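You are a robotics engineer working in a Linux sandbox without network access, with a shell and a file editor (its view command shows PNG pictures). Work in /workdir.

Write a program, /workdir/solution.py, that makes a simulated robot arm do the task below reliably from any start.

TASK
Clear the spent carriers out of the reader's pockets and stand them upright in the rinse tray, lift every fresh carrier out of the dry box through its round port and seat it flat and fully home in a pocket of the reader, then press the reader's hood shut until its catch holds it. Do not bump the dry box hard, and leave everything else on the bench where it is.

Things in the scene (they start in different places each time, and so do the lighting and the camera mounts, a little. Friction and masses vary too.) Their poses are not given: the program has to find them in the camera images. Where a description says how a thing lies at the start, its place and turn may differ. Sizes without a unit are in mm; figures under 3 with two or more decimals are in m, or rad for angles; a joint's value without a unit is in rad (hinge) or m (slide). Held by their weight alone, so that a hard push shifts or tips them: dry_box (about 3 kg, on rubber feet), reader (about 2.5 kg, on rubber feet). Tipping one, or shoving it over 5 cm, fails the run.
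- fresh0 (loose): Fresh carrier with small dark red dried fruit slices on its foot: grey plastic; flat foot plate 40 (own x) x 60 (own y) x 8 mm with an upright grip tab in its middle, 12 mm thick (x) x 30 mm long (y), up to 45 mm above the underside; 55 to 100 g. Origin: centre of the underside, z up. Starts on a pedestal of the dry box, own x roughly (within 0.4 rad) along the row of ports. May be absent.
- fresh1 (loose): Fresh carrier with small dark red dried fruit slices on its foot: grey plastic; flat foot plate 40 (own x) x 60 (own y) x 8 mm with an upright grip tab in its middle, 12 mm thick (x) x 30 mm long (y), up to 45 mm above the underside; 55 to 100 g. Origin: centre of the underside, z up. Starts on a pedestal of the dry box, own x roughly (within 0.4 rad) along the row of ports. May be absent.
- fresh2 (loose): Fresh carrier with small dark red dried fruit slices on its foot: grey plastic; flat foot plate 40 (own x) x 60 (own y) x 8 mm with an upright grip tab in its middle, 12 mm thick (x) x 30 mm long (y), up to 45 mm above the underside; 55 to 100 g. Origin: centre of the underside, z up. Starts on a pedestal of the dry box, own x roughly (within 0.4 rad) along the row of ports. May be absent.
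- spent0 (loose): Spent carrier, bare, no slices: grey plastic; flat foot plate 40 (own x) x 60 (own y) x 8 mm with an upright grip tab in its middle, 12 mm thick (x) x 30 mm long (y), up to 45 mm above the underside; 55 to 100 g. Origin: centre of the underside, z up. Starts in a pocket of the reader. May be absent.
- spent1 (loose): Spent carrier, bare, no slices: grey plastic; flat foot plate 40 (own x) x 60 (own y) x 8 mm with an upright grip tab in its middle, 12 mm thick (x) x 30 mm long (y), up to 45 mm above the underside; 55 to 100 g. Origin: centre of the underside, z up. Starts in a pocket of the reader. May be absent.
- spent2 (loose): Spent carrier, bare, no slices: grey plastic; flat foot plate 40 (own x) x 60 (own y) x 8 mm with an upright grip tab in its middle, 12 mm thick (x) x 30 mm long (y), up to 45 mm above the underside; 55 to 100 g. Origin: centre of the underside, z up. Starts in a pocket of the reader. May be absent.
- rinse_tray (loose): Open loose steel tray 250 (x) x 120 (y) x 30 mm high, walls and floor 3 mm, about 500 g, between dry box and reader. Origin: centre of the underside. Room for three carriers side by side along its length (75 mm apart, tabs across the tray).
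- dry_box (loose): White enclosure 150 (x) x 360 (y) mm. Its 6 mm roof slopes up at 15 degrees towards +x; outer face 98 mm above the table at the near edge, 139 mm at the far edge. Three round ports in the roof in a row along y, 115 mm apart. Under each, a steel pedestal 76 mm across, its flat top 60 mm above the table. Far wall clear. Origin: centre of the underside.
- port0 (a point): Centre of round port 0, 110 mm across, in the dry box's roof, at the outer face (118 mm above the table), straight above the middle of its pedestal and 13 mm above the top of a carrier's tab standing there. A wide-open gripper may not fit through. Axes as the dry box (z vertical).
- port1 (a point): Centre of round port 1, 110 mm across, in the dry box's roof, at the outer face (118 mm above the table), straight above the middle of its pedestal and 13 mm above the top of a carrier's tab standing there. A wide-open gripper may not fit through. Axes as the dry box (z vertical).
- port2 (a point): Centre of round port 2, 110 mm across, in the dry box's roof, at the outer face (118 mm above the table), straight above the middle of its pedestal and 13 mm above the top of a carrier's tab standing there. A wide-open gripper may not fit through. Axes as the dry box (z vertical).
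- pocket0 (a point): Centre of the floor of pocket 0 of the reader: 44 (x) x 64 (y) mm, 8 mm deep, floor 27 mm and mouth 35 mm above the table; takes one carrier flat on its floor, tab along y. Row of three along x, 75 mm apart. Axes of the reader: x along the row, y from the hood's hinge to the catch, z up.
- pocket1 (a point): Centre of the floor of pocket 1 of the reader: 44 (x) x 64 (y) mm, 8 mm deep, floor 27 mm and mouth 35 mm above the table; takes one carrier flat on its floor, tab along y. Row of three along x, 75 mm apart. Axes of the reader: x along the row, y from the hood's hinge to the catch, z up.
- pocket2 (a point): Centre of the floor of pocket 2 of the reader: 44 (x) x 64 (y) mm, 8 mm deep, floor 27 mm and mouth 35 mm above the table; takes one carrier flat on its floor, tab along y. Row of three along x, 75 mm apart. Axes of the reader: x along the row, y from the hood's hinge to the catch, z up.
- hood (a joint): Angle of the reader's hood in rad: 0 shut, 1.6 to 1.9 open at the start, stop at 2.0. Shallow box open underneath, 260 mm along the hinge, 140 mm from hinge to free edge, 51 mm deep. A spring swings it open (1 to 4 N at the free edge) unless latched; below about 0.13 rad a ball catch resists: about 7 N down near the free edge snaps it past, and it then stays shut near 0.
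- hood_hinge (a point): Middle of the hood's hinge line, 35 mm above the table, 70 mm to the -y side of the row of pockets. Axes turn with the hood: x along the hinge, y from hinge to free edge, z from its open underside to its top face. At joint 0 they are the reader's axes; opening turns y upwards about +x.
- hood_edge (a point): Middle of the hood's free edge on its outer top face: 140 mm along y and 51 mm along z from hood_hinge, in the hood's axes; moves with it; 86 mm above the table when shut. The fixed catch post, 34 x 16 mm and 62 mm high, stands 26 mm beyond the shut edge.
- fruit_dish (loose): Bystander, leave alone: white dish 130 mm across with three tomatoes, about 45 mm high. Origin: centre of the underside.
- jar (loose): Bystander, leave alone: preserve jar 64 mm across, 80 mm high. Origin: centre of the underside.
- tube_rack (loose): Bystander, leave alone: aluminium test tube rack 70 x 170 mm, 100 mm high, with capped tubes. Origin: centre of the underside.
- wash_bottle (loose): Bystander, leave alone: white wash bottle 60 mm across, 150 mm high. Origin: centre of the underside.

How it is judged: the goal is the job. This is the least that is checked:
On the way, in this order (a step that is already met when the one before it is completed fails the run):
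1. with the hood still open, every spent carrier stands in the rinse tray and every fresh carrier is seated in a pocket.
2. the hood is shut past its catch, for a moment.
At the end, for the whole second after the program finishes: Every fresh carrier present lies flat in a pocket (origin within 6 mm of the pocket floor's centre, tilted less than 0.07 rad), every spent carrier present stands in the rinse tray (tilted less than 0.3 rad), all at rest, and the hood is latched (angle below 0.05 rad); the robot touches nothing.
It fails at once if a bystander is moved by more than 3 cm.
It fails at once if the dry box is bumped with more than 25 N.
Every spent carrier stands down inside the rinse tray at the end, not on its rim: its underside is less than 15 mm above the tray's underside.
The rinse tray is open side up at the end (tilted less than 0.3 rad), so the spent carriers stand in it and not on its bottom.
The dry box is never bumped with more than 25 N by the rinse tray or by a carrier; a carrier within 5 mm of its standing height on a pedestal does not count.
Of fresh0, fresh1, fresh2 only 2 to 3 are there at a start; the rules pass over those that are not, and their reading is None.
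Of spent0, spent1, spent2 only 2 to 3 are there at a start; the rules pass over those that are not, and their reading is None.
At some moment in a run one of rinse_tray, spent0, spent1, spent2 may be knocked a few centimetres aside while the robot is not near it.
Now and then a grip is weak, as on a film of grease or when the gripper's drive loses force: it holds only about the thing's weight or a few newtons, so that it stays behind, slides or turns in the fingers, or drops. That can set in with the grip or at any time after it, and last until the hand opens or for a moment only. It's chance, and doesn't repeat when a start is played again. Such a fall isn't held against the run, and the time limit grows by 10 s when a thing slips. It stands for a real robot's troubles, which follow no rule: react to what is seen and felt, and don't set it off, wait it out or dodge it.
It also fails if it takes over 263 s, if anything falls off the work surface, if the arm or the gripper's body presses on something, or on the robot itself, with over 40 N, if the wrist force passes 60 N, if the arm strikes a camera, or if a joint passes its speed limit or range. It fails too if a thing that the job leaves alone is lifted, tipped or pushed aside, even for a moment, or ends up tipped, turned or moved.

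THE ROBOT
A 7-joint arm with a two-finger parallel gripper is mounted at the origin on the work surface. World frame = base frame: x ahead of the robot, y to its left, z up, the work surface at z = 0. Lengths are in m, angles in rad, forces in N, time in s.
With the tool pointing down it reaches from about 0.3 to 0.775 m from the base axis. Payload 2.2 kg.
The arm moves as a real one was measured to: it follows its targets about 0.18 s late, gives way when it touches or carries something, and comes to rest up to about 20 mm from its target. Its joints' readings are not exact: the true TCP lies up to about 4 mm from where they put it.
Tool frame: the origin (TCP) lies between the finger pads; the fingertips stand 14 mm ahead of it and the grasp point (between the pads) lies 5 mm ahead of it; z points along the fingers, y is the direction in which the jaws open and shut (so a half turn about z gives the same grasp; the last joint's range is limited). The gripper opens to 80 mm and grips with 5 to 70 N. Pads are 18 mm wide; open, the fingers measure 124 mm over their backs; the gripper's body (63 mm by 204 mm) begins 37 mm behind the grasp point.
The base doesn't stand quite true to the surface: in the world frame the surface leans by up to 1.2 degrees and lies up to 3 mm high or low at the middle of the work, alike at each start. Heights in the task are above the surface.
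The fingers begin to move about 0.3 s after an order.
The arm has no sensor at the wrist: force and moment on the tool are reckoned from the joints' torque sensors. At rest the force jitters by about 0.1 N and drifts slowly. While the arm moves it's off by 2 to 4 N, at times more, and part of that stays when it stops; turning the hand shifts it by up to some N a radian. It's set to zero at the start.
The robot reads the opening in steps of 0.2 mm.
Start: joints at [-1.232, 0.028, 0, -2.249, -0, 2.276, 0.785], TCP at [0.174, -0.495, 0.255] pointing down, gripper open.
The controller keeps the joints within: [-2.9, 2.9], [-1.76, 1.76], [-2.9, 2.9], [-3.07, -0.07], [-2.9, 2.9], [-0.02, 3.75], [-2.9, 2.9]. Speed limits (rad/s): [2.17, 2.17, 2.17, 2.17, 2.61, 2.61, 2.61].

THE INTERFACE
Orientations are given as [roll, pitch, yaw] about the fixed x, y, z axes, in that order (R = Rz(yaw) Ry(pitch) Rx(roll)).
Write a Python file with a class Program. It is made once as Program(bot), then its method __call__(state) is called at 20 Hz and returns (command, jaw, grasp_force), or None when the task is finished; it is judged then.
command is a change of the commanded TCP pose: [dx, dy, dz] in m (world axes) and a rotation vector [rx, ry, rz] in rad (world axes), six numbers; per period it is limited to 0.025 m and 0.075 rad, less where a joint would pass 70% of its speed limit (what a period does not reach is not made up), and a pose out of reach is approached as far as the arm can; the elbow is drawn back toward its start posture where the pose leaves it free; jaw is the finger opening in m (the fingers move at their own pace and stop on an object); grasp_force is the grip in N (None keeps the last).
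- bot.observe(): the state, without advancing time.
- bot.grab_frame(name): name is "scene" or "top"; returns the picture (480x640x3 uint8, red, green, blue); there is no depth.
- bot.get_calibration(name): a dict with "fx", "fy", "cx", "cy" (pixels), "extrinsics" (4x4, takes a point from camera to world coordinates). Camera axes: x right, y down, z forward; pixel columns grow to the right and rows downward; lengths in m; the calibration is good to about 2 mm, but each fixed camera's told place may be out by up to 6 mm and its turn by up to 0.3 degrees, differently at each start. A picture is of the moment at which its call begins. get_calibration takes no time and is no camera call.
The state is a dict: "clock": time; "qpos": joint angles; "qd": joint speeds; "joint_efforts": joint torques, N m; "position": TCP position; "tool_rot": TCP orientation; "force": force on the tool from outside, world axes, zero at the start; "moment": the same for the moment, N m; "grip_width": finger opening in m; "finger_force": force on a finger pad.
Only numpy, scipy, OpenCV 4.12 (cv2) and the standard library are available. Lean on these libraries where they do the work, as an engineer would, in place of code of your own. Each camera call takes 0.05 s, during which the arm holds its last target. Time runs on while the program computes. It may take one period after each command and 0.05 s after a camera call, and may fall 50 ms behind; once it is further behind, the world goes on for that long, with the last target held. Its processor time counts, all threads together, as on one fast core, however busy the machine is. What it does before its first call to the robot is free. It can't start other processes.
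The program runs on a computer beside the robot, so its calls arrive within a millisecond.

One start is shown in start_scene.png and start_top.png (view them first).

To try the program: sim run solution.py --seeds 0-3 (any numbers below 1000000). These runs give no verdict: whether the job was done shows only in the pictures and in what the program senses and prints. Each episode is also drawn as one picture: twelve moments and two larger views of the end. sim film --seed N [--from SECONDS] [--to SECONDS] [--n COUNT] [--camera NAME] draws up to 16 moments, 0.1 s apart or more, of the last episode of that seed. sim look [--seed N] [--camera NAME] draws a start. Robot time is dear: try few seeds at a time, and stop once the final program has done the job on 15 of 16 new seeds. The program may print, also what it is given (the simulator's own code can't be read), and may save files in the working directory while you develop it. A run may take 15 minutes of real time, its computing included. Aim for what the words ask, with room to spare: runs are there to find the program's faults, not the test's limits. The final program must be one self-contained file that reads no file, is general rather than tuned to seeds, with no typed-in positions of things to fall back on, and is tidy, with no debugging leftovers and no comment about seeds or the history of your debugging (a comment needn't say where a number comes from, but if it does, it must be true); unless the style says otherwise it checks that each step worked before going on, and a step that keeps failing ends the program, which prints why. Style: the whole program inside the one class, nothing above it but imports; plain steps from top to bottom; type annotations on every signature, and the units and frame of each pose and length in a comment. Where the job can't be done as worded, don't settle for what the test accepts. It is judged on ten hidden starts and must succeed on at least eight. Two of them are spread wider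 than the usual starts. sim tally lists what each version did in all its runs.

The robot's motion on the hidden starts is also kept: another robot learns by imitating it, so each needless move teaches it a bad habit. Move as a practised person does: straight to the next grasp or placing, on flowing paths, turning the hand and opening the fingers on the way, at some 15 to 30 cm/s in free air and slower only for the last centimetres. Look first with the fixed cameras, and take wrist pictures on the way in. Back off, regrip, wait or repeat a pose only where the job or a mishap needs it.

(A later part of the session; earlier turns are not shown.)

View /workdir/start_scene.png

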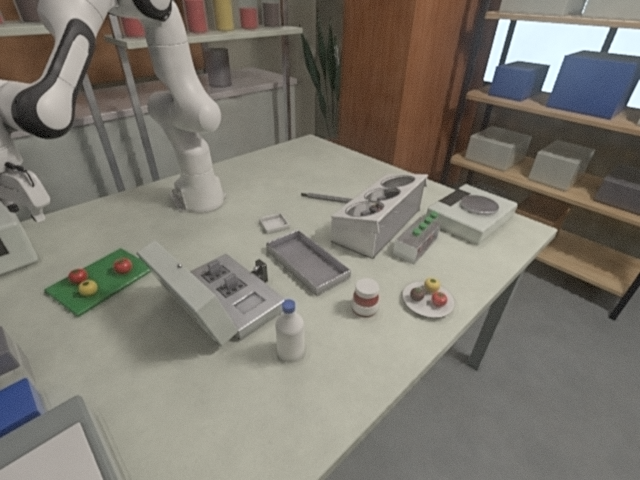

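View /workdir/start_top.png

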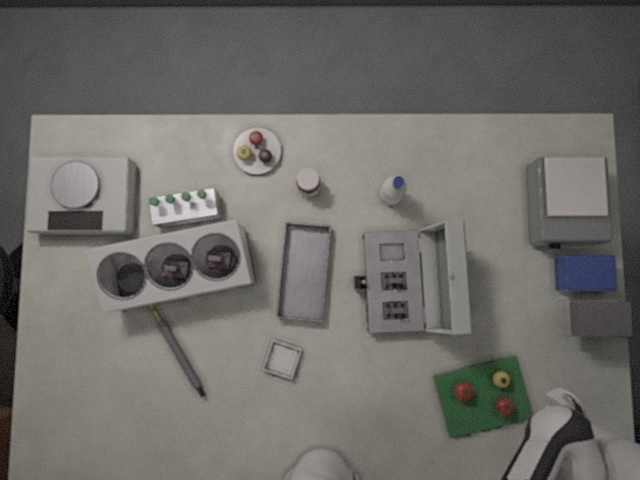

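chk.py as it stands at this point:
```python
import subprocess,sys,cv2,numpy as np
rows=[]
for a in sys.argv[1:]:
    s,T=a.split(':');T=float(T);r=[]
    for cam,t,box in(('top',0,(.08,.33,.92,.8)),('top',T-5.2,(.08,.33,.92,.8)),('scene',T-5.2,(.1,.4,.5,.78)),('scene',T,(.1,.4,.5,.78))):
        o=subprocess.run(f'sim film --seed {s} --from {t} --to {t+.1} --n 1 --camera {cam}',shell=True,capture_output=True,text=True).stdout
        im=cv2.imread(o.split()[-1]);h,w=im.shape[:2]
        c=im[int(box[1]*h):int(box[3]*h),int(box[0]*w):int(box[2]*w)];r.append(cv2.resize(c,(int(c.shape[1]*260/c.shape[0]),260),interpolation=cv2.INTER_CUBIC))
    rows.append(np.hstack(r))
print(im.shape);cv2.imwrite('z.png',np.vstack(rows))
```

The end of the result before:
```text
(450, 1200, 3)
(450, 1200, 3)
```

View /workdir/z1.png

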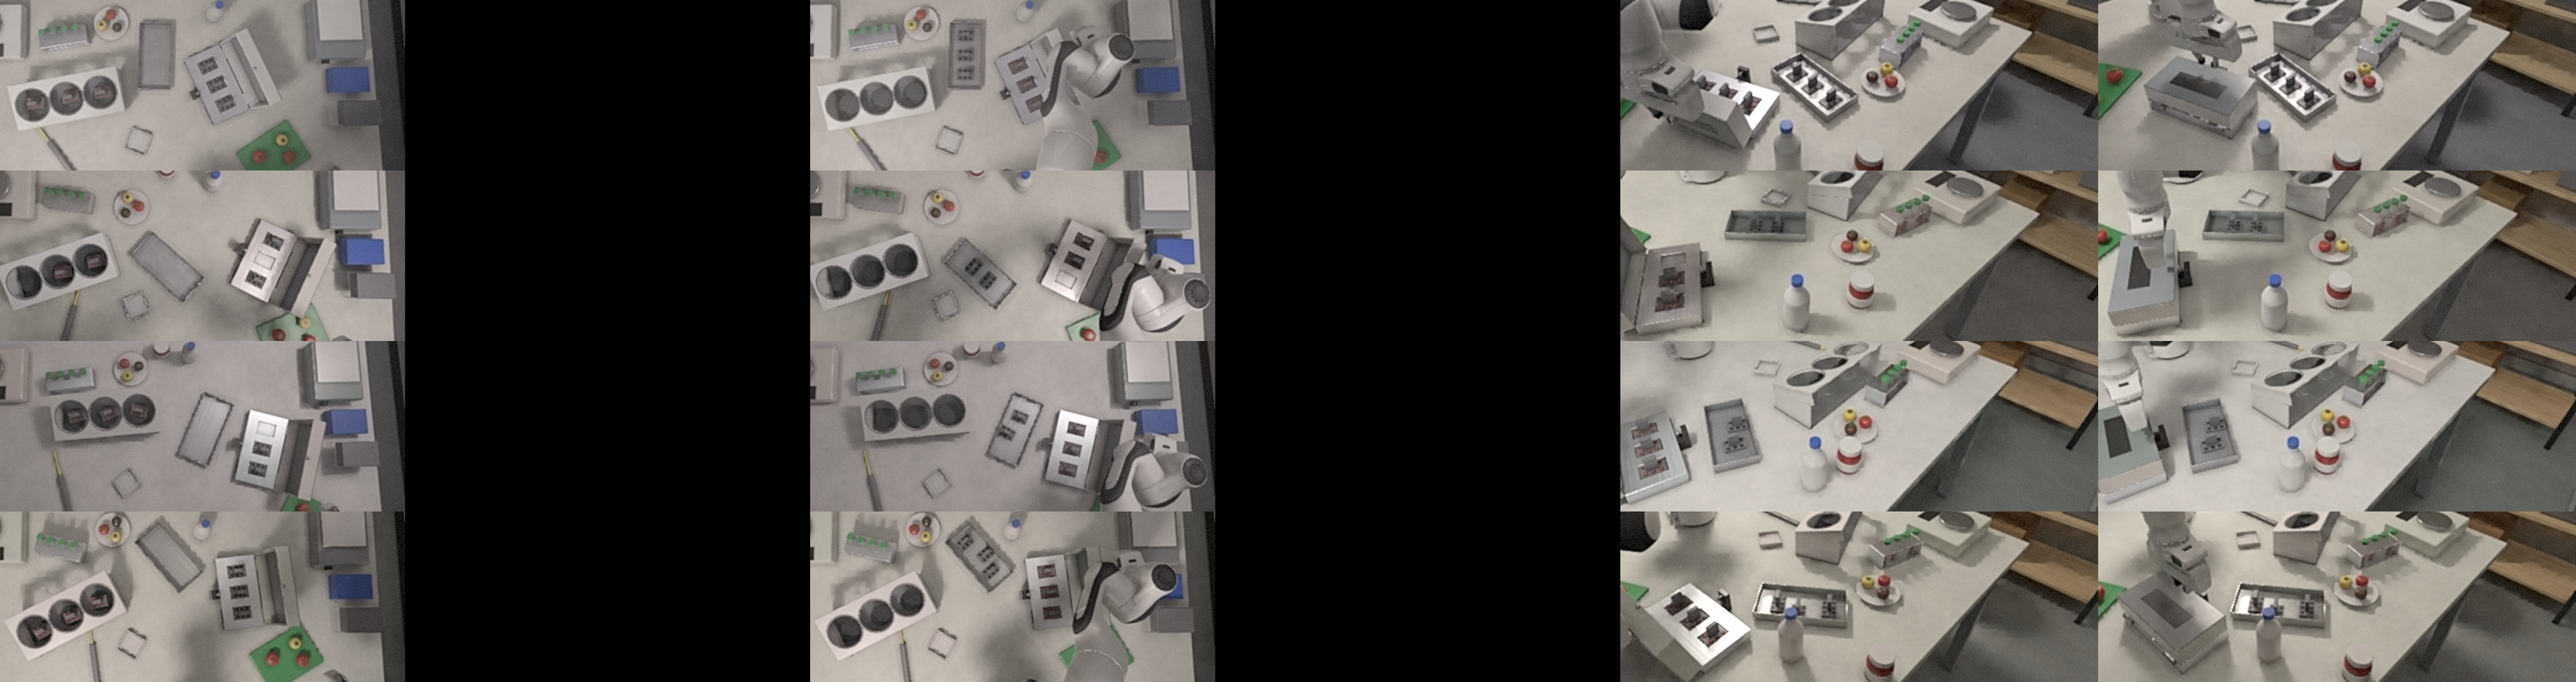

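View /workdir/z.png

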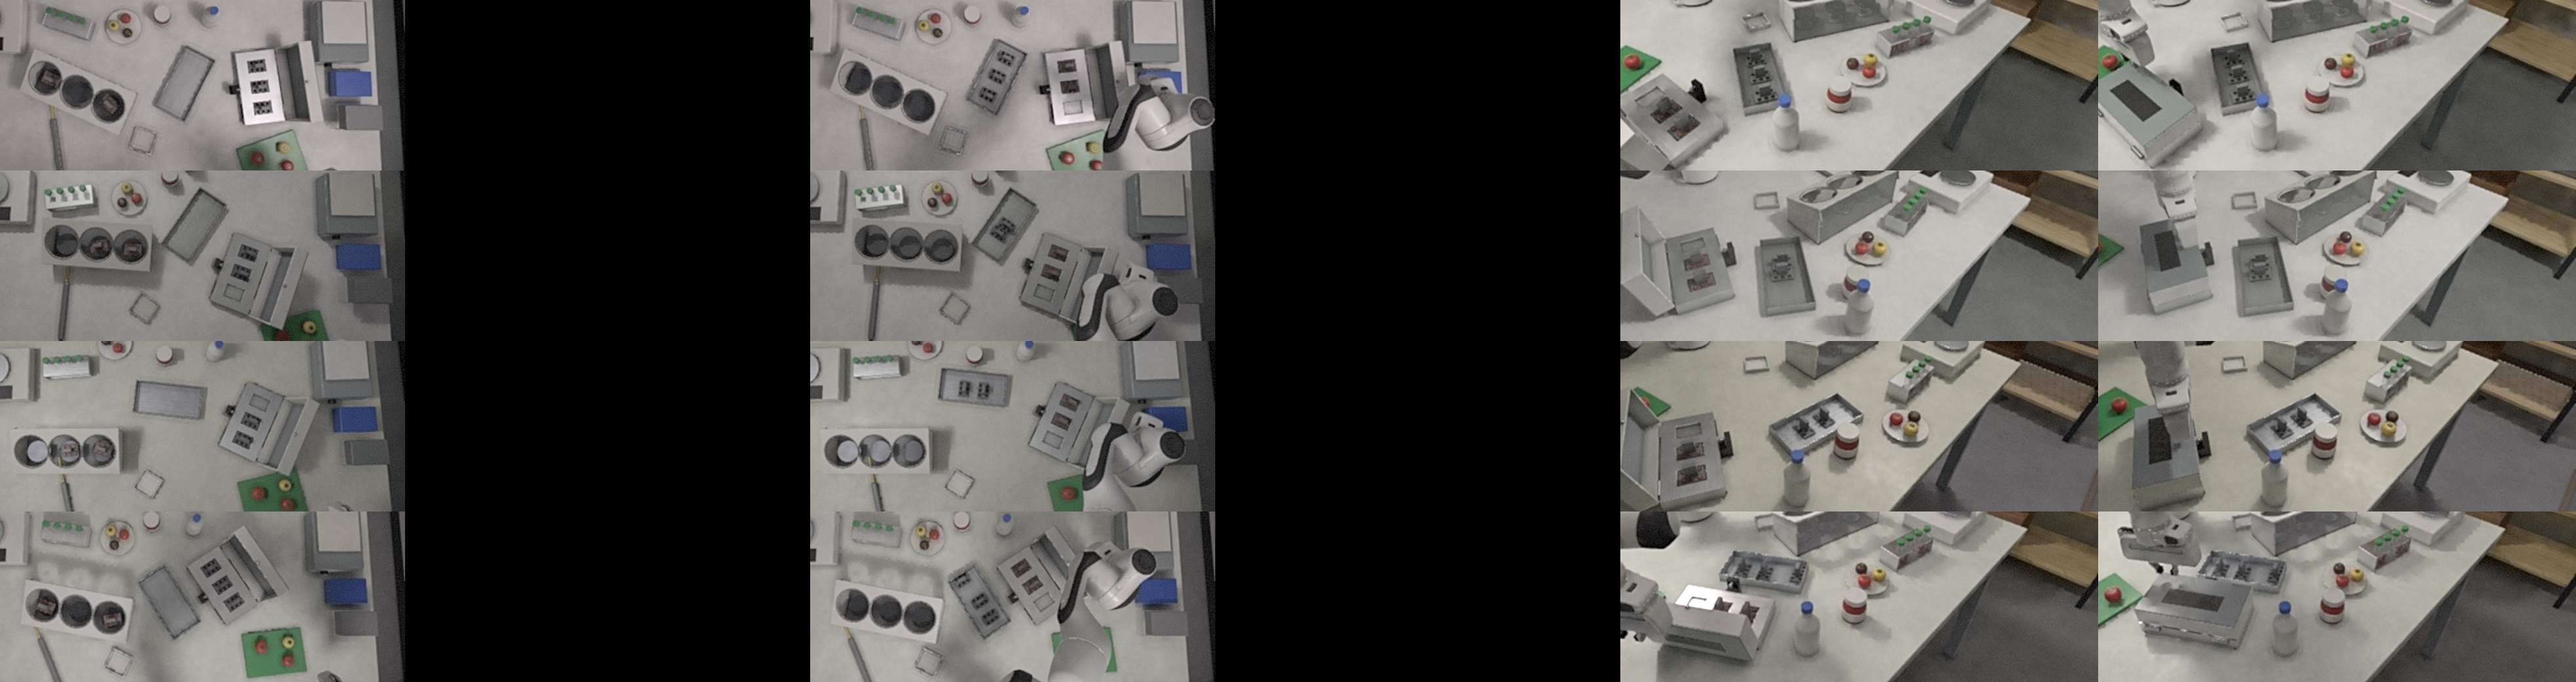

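```bash
cd /workdir && python3 -c "
import cv2,numpy as np
im=cv2.imread('pics/film_158_105.png')[675:]
cv2.imwrite('p.png',np.hstack([cv2.resize(im[160:280,270:400],None,fx=5,fy=5,interpolation=2),cv2.resize(im[215:335,820:950],None,fx=5,fy=5,interpolation=2)]))"
sim run solution.py --seeds 108-115 | tee fin2.txt
sed -i 's/im=cv2.imread(o.split()\[-1\])/im=cv2.imread(o.split()[-1])[:,:600]/; s/(.1,.4,.5,.78)/(.15,.42,.68,.8)/g' chk.py
A=($(sed -n 's/^seed \([0-9]*\): ran (\([0-9.]*\) s.*/\1:\2/p' fin2.txt)); python3 chk.py ${A[@]:0:4}; cp z.png z1.png; python3 chk.py ${A[@]:4:4}; sim tally | tail -14
```

View /workdir/p.png

View /workdir/z1.png

View /workdir/z.png

```text
seed 108: ran (61.22 s, 1.92 s of it while the program computed)
  peaks (forces smoothed over 0.04 s; joint_speed as a share of its limit): {'wrist_N': 28.53, 'joint_speed': 0.54}
  printed:
    A fresh carrier did not get to its place; looking for it.
    Done: 5 carriers are in place and the hood is latched.
seed 109: ran (61.28 s, 1.88 s of it while the program computed)
  peaks (forces smoothed over 0.04 s; joint_speed as a share of its limit): {'wrist_N': 28.4, 'joint_speed': 0.45}
  printed:
    Done: 6 carriers are in place and the hood is latched.
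seed 110: ran (55.18 s, 1.88 s of it while the program computed)
  peaks (forces smoothed over 0.04 s; joint_speed as a share of its limit): {'wrist_N': 29.51, 'joint_speed': 0.52}
  printed:
    Done: 5 carriers are in place and the hood is latched.
seed 111: ran (55.77 s, 2.82 s of it while the program computed)
  peaks (forces smoothed over 0.04 s; joint_speed as a share of its limit): {'wrist_N': 27.96, 'joint_speed': 0.6}
  printed:
    The tray has moved 0.030 m.
    A fresh carrier stopped short of the pocket's floor; feeling for the walls.
    Done: 5 carriers are in place and the hood is latched.
seed 112: ran (58.68 s, 2.27 s of it while the program computed)
  peaks (forces smoothed over 0.04 s; joint_speed as a share of its limit): {'wrist_N': 25.72, 'joint_speed': 0.37}
  printed:
    A fresh carrier stopped short of the pocket's floor; feeling for the walls.
    The tray has moved 0.042 m.
    Done: 5 carriers are in place and the hood is latched.
seed 113: ran (48.28 s, 1.57 s of it while the program computed)
  peaks (forces smoothed over 0.04 s; joint_speed as a share of its limit): {'wrist_N': 24.33, 'joint_speed': 0.51}
  printed:
    A fresh carrier stopped short of the pocket's floor; feeling for the walls.
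    Done: 4 carriers are in place and the hood is latched.
seed 114: ran (52.18 s, 2.23 s of it while the program computed)
  peaks (forces smoothed over 0.04 s; joint_speed as a share of its limit): {'wrist_N': 25.79, 'joint_speed': 0.35}
  printed:
    The tray has moved 0.044 m.
    A fresh carrier stopped short of the pocket's floor; feeling for the walls.
    Done: 5 carriers are in place and the hood is latched.
seed 115: ran (45.23 s, 2.08 s of it while the program computed)
  peaks (forces smoothed over 0.04 s; joint_speed as a share of its limit): {'wrist_N': 28.03, 'joint_speed': 0.37}
  printed:
    The tray has moved 0.039 m.
    Done: 4 carriers are in place and the hood is latched.
seed 108 drawn, picture: /workdir/pics/film_166_108.png
seed 109 drawn, picture: /workdir/pics/film_166_109.png
seed 110 drawn, picture: /workdir/pics/film_166_110.png
seed 111 drawn, picture: /workdir/pics/film_166_111.png
seed 112 drawn, picture: /workdir/pics/film_166_112.png
seed 113 drawn, picture: /workdir/pics/film_166_113.png
seed 114 drawn, picture: /workdir/pics/film_166_114.png
seed 115 drawn, picture: /workdir/pics/film_166_115.png
8 run
(450, 600, 3)
(450, 600, 3)
versions 1-11: 102 runs
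version 12, dev.py: 6 runs, on seeds 24-29; peak wrist force 28 N, highest fall 1 mm, largest shift of a thing to be left alone 0 mm
version 13, dev.py: 6 runs, on seeds 25-30; peak wrist force 28 N, highest fall 2 mm, largest shift of a thing to be left alone 0 mm
version 14, dev.py: 4 runs, on seeds 33-36; peak wrist force 29 N, highest fall 78 mm, largest shift of a thing to be left alone 0 mm
version 15, dev.py: 6 runs, on seeds 34-39; peak wrist force 27 N, highest fall 66 mm, largest shift of a thing to be left alone 0 mm
version 16, dev.py: 6 runs, on seeds 40-45; peak wrist force 29 N, highest fall 88 mm, largest shift of a thing to be left alone 0 mm
version 17, dev.py: 3 runs, on seeds 46-48; peak wrist force 27 N, highest fall 20 mm, largest shift of a thing to be left alone 0 mm
version 18, dev.py: 1 runs, on seeds 39; peak wrist force 26 N, highest fall 66 mm, largest shift of a thing to be left alone 0 mm
version 19, dev.py: 1 runs, on seeds 5; peak wrist force 4 N, highest fall 0 mm, largest shift of a thing to be left alone 0 mm
version 20, dev.py: 8 runs, on seeds 50-57; peak wrist force 30 N, highest fall 1 mm, largest shift of a thing to be left alone 0 mm
version 21, dev.py: 1 runs, on seeds 5; peak wrist force 26 N, highest fall 0 mm, largest shift of a thing to be left alone 0 mm
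version 22, dev.py: 6 runs, on seeds 58-63; peak wrist force 14 N, highest fall 1 mm, largest shift of a thing to be left alone 0 mm
version 23, solution.py as it stands: 16 runs, on seeds 100-115; peak wrist force 30 N, highest fall 0 mm, largest shift of a thing to be left alone 0 mm
```

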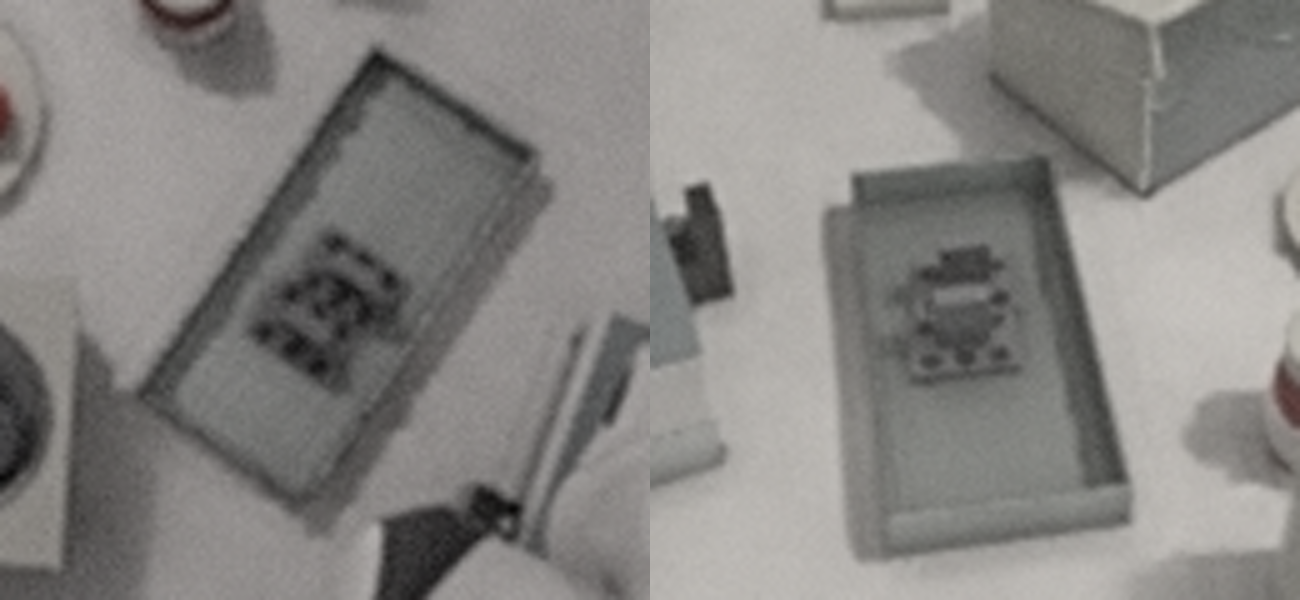

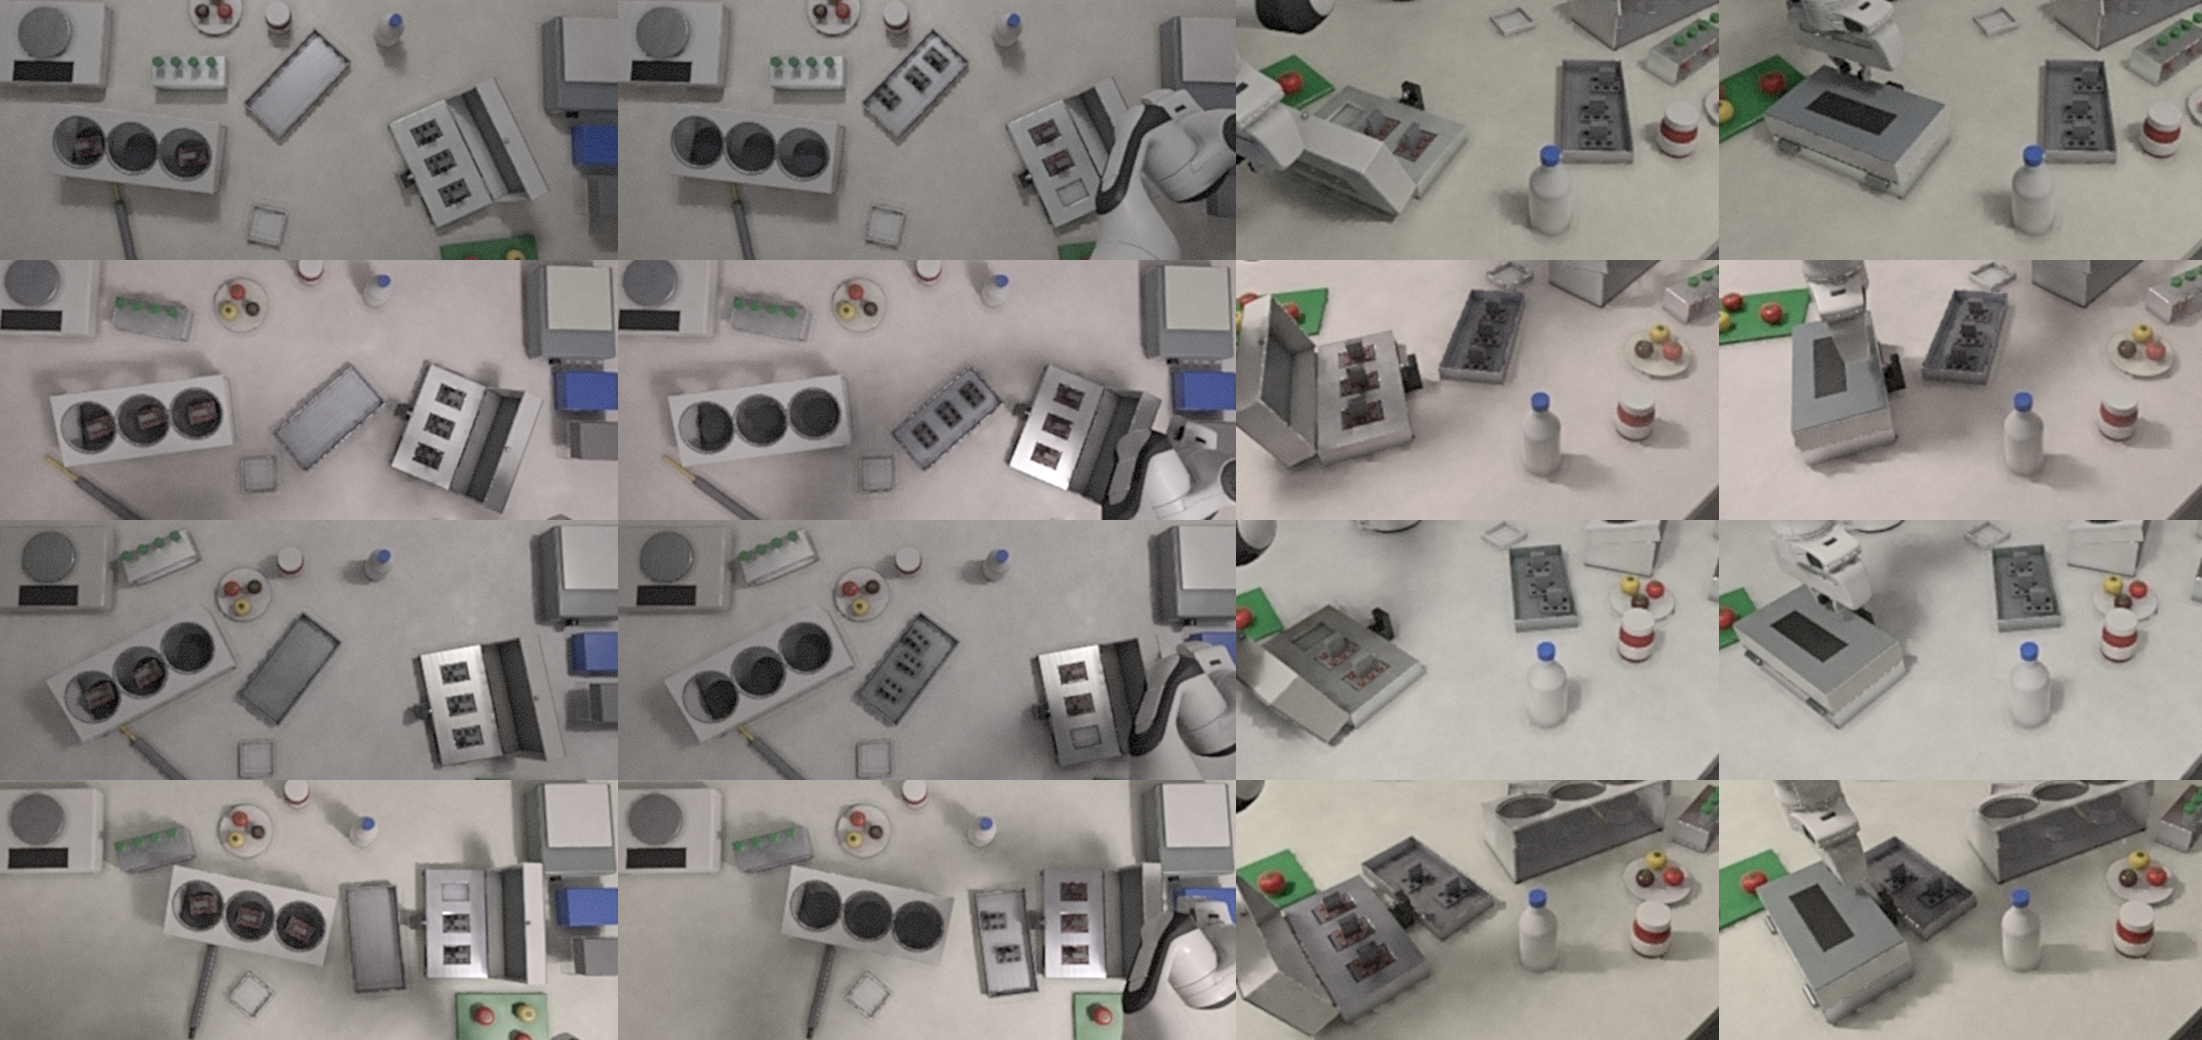

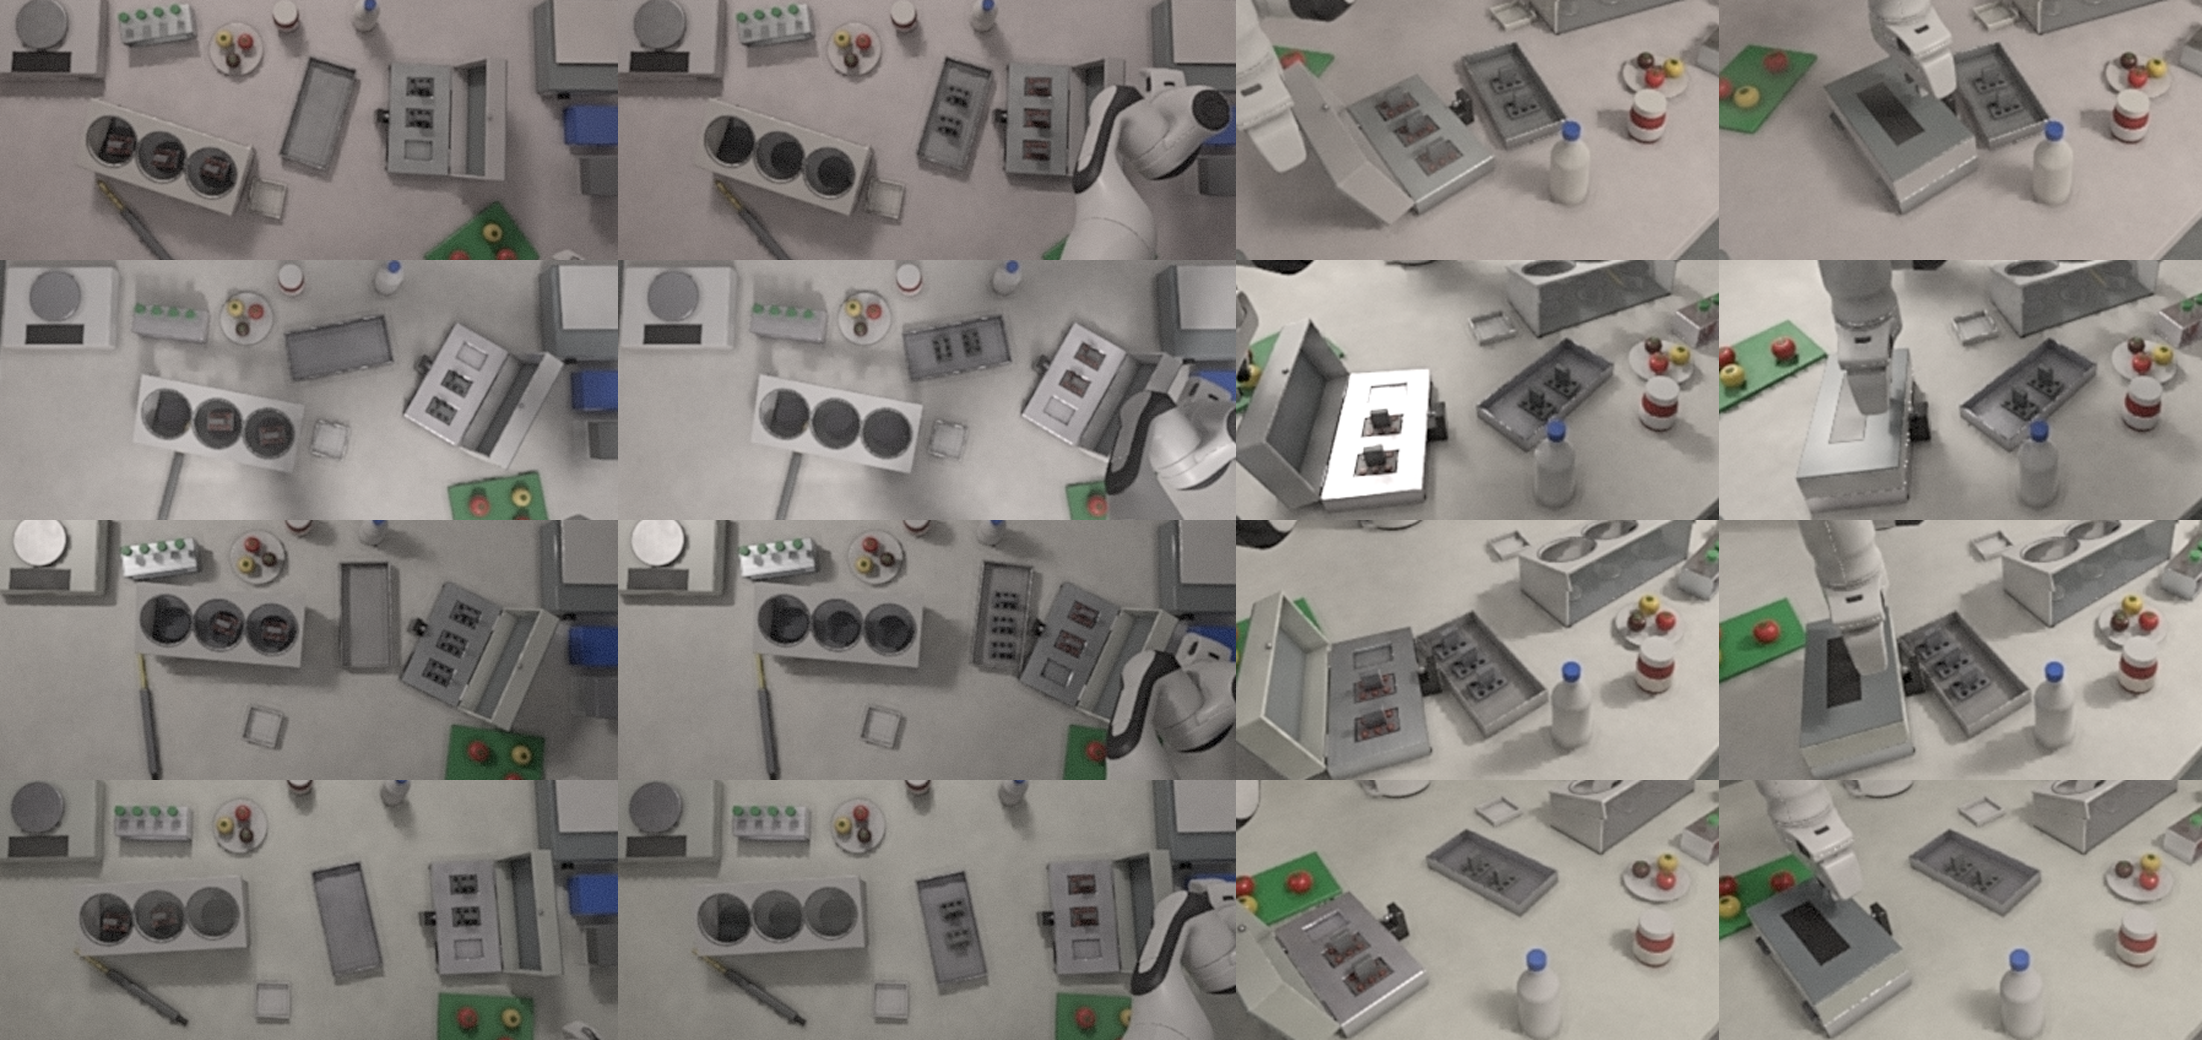

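```bash
cd /workdir && python3 - <<'P'
import subprocess,cv2,numpy as np
rows=[]
for cam,(y,x) in(('top',(175,285)),('scene',(225,238))):
    r=[]
    for t in(10.5,12,13,18,22,30):
        o=subprocess.run(f'sim film --seed 105 --from {t} --to {t+.1} --n 1 --camera {cam}',shell=True,capture_output=True,text=True).stdout
        r.append(cv2.resize(cv2.imread(o.split()[-1])[y:y+95,x:x+100],None,fx=3,fy=3,interpolation=2))
    rows.append(np.hstack(r))
cv2.imwrite('p.png',np.vstack(rows))
P
```

View /workdir/p.png

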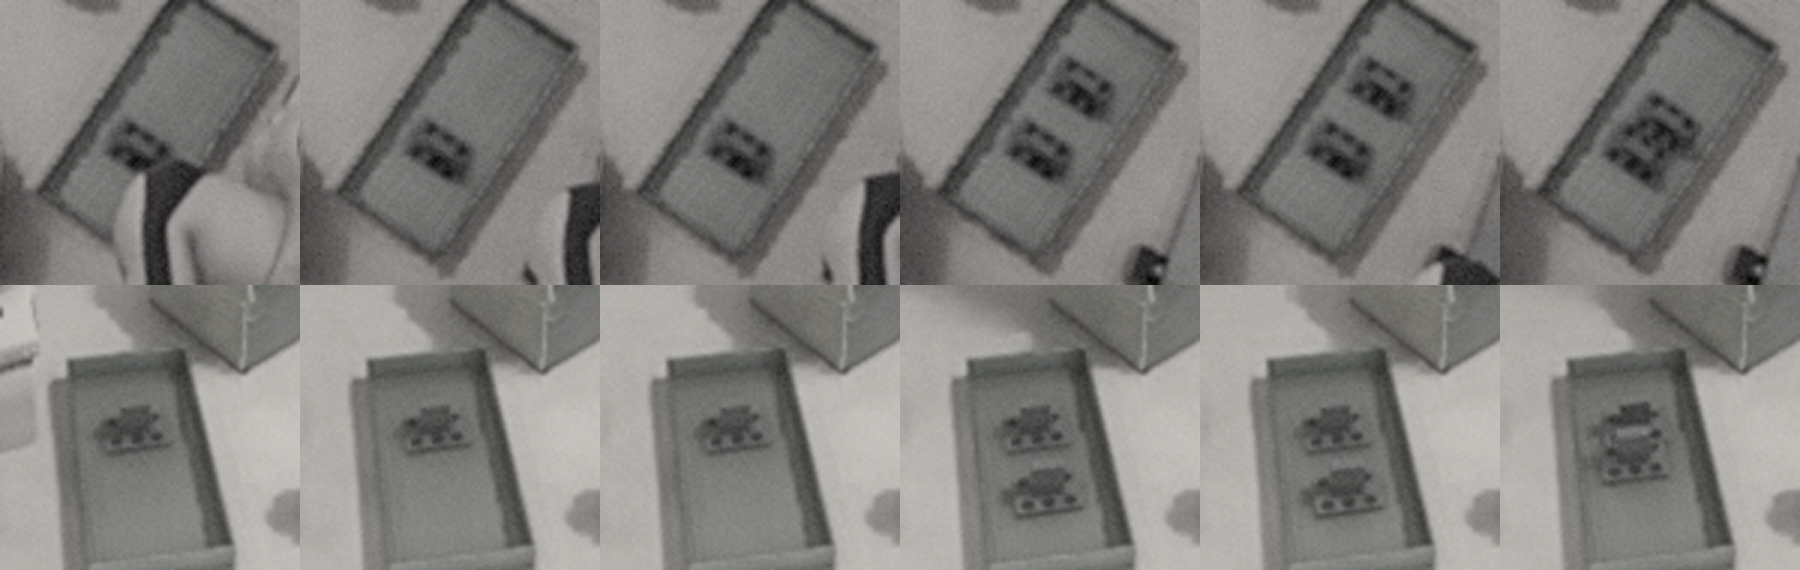

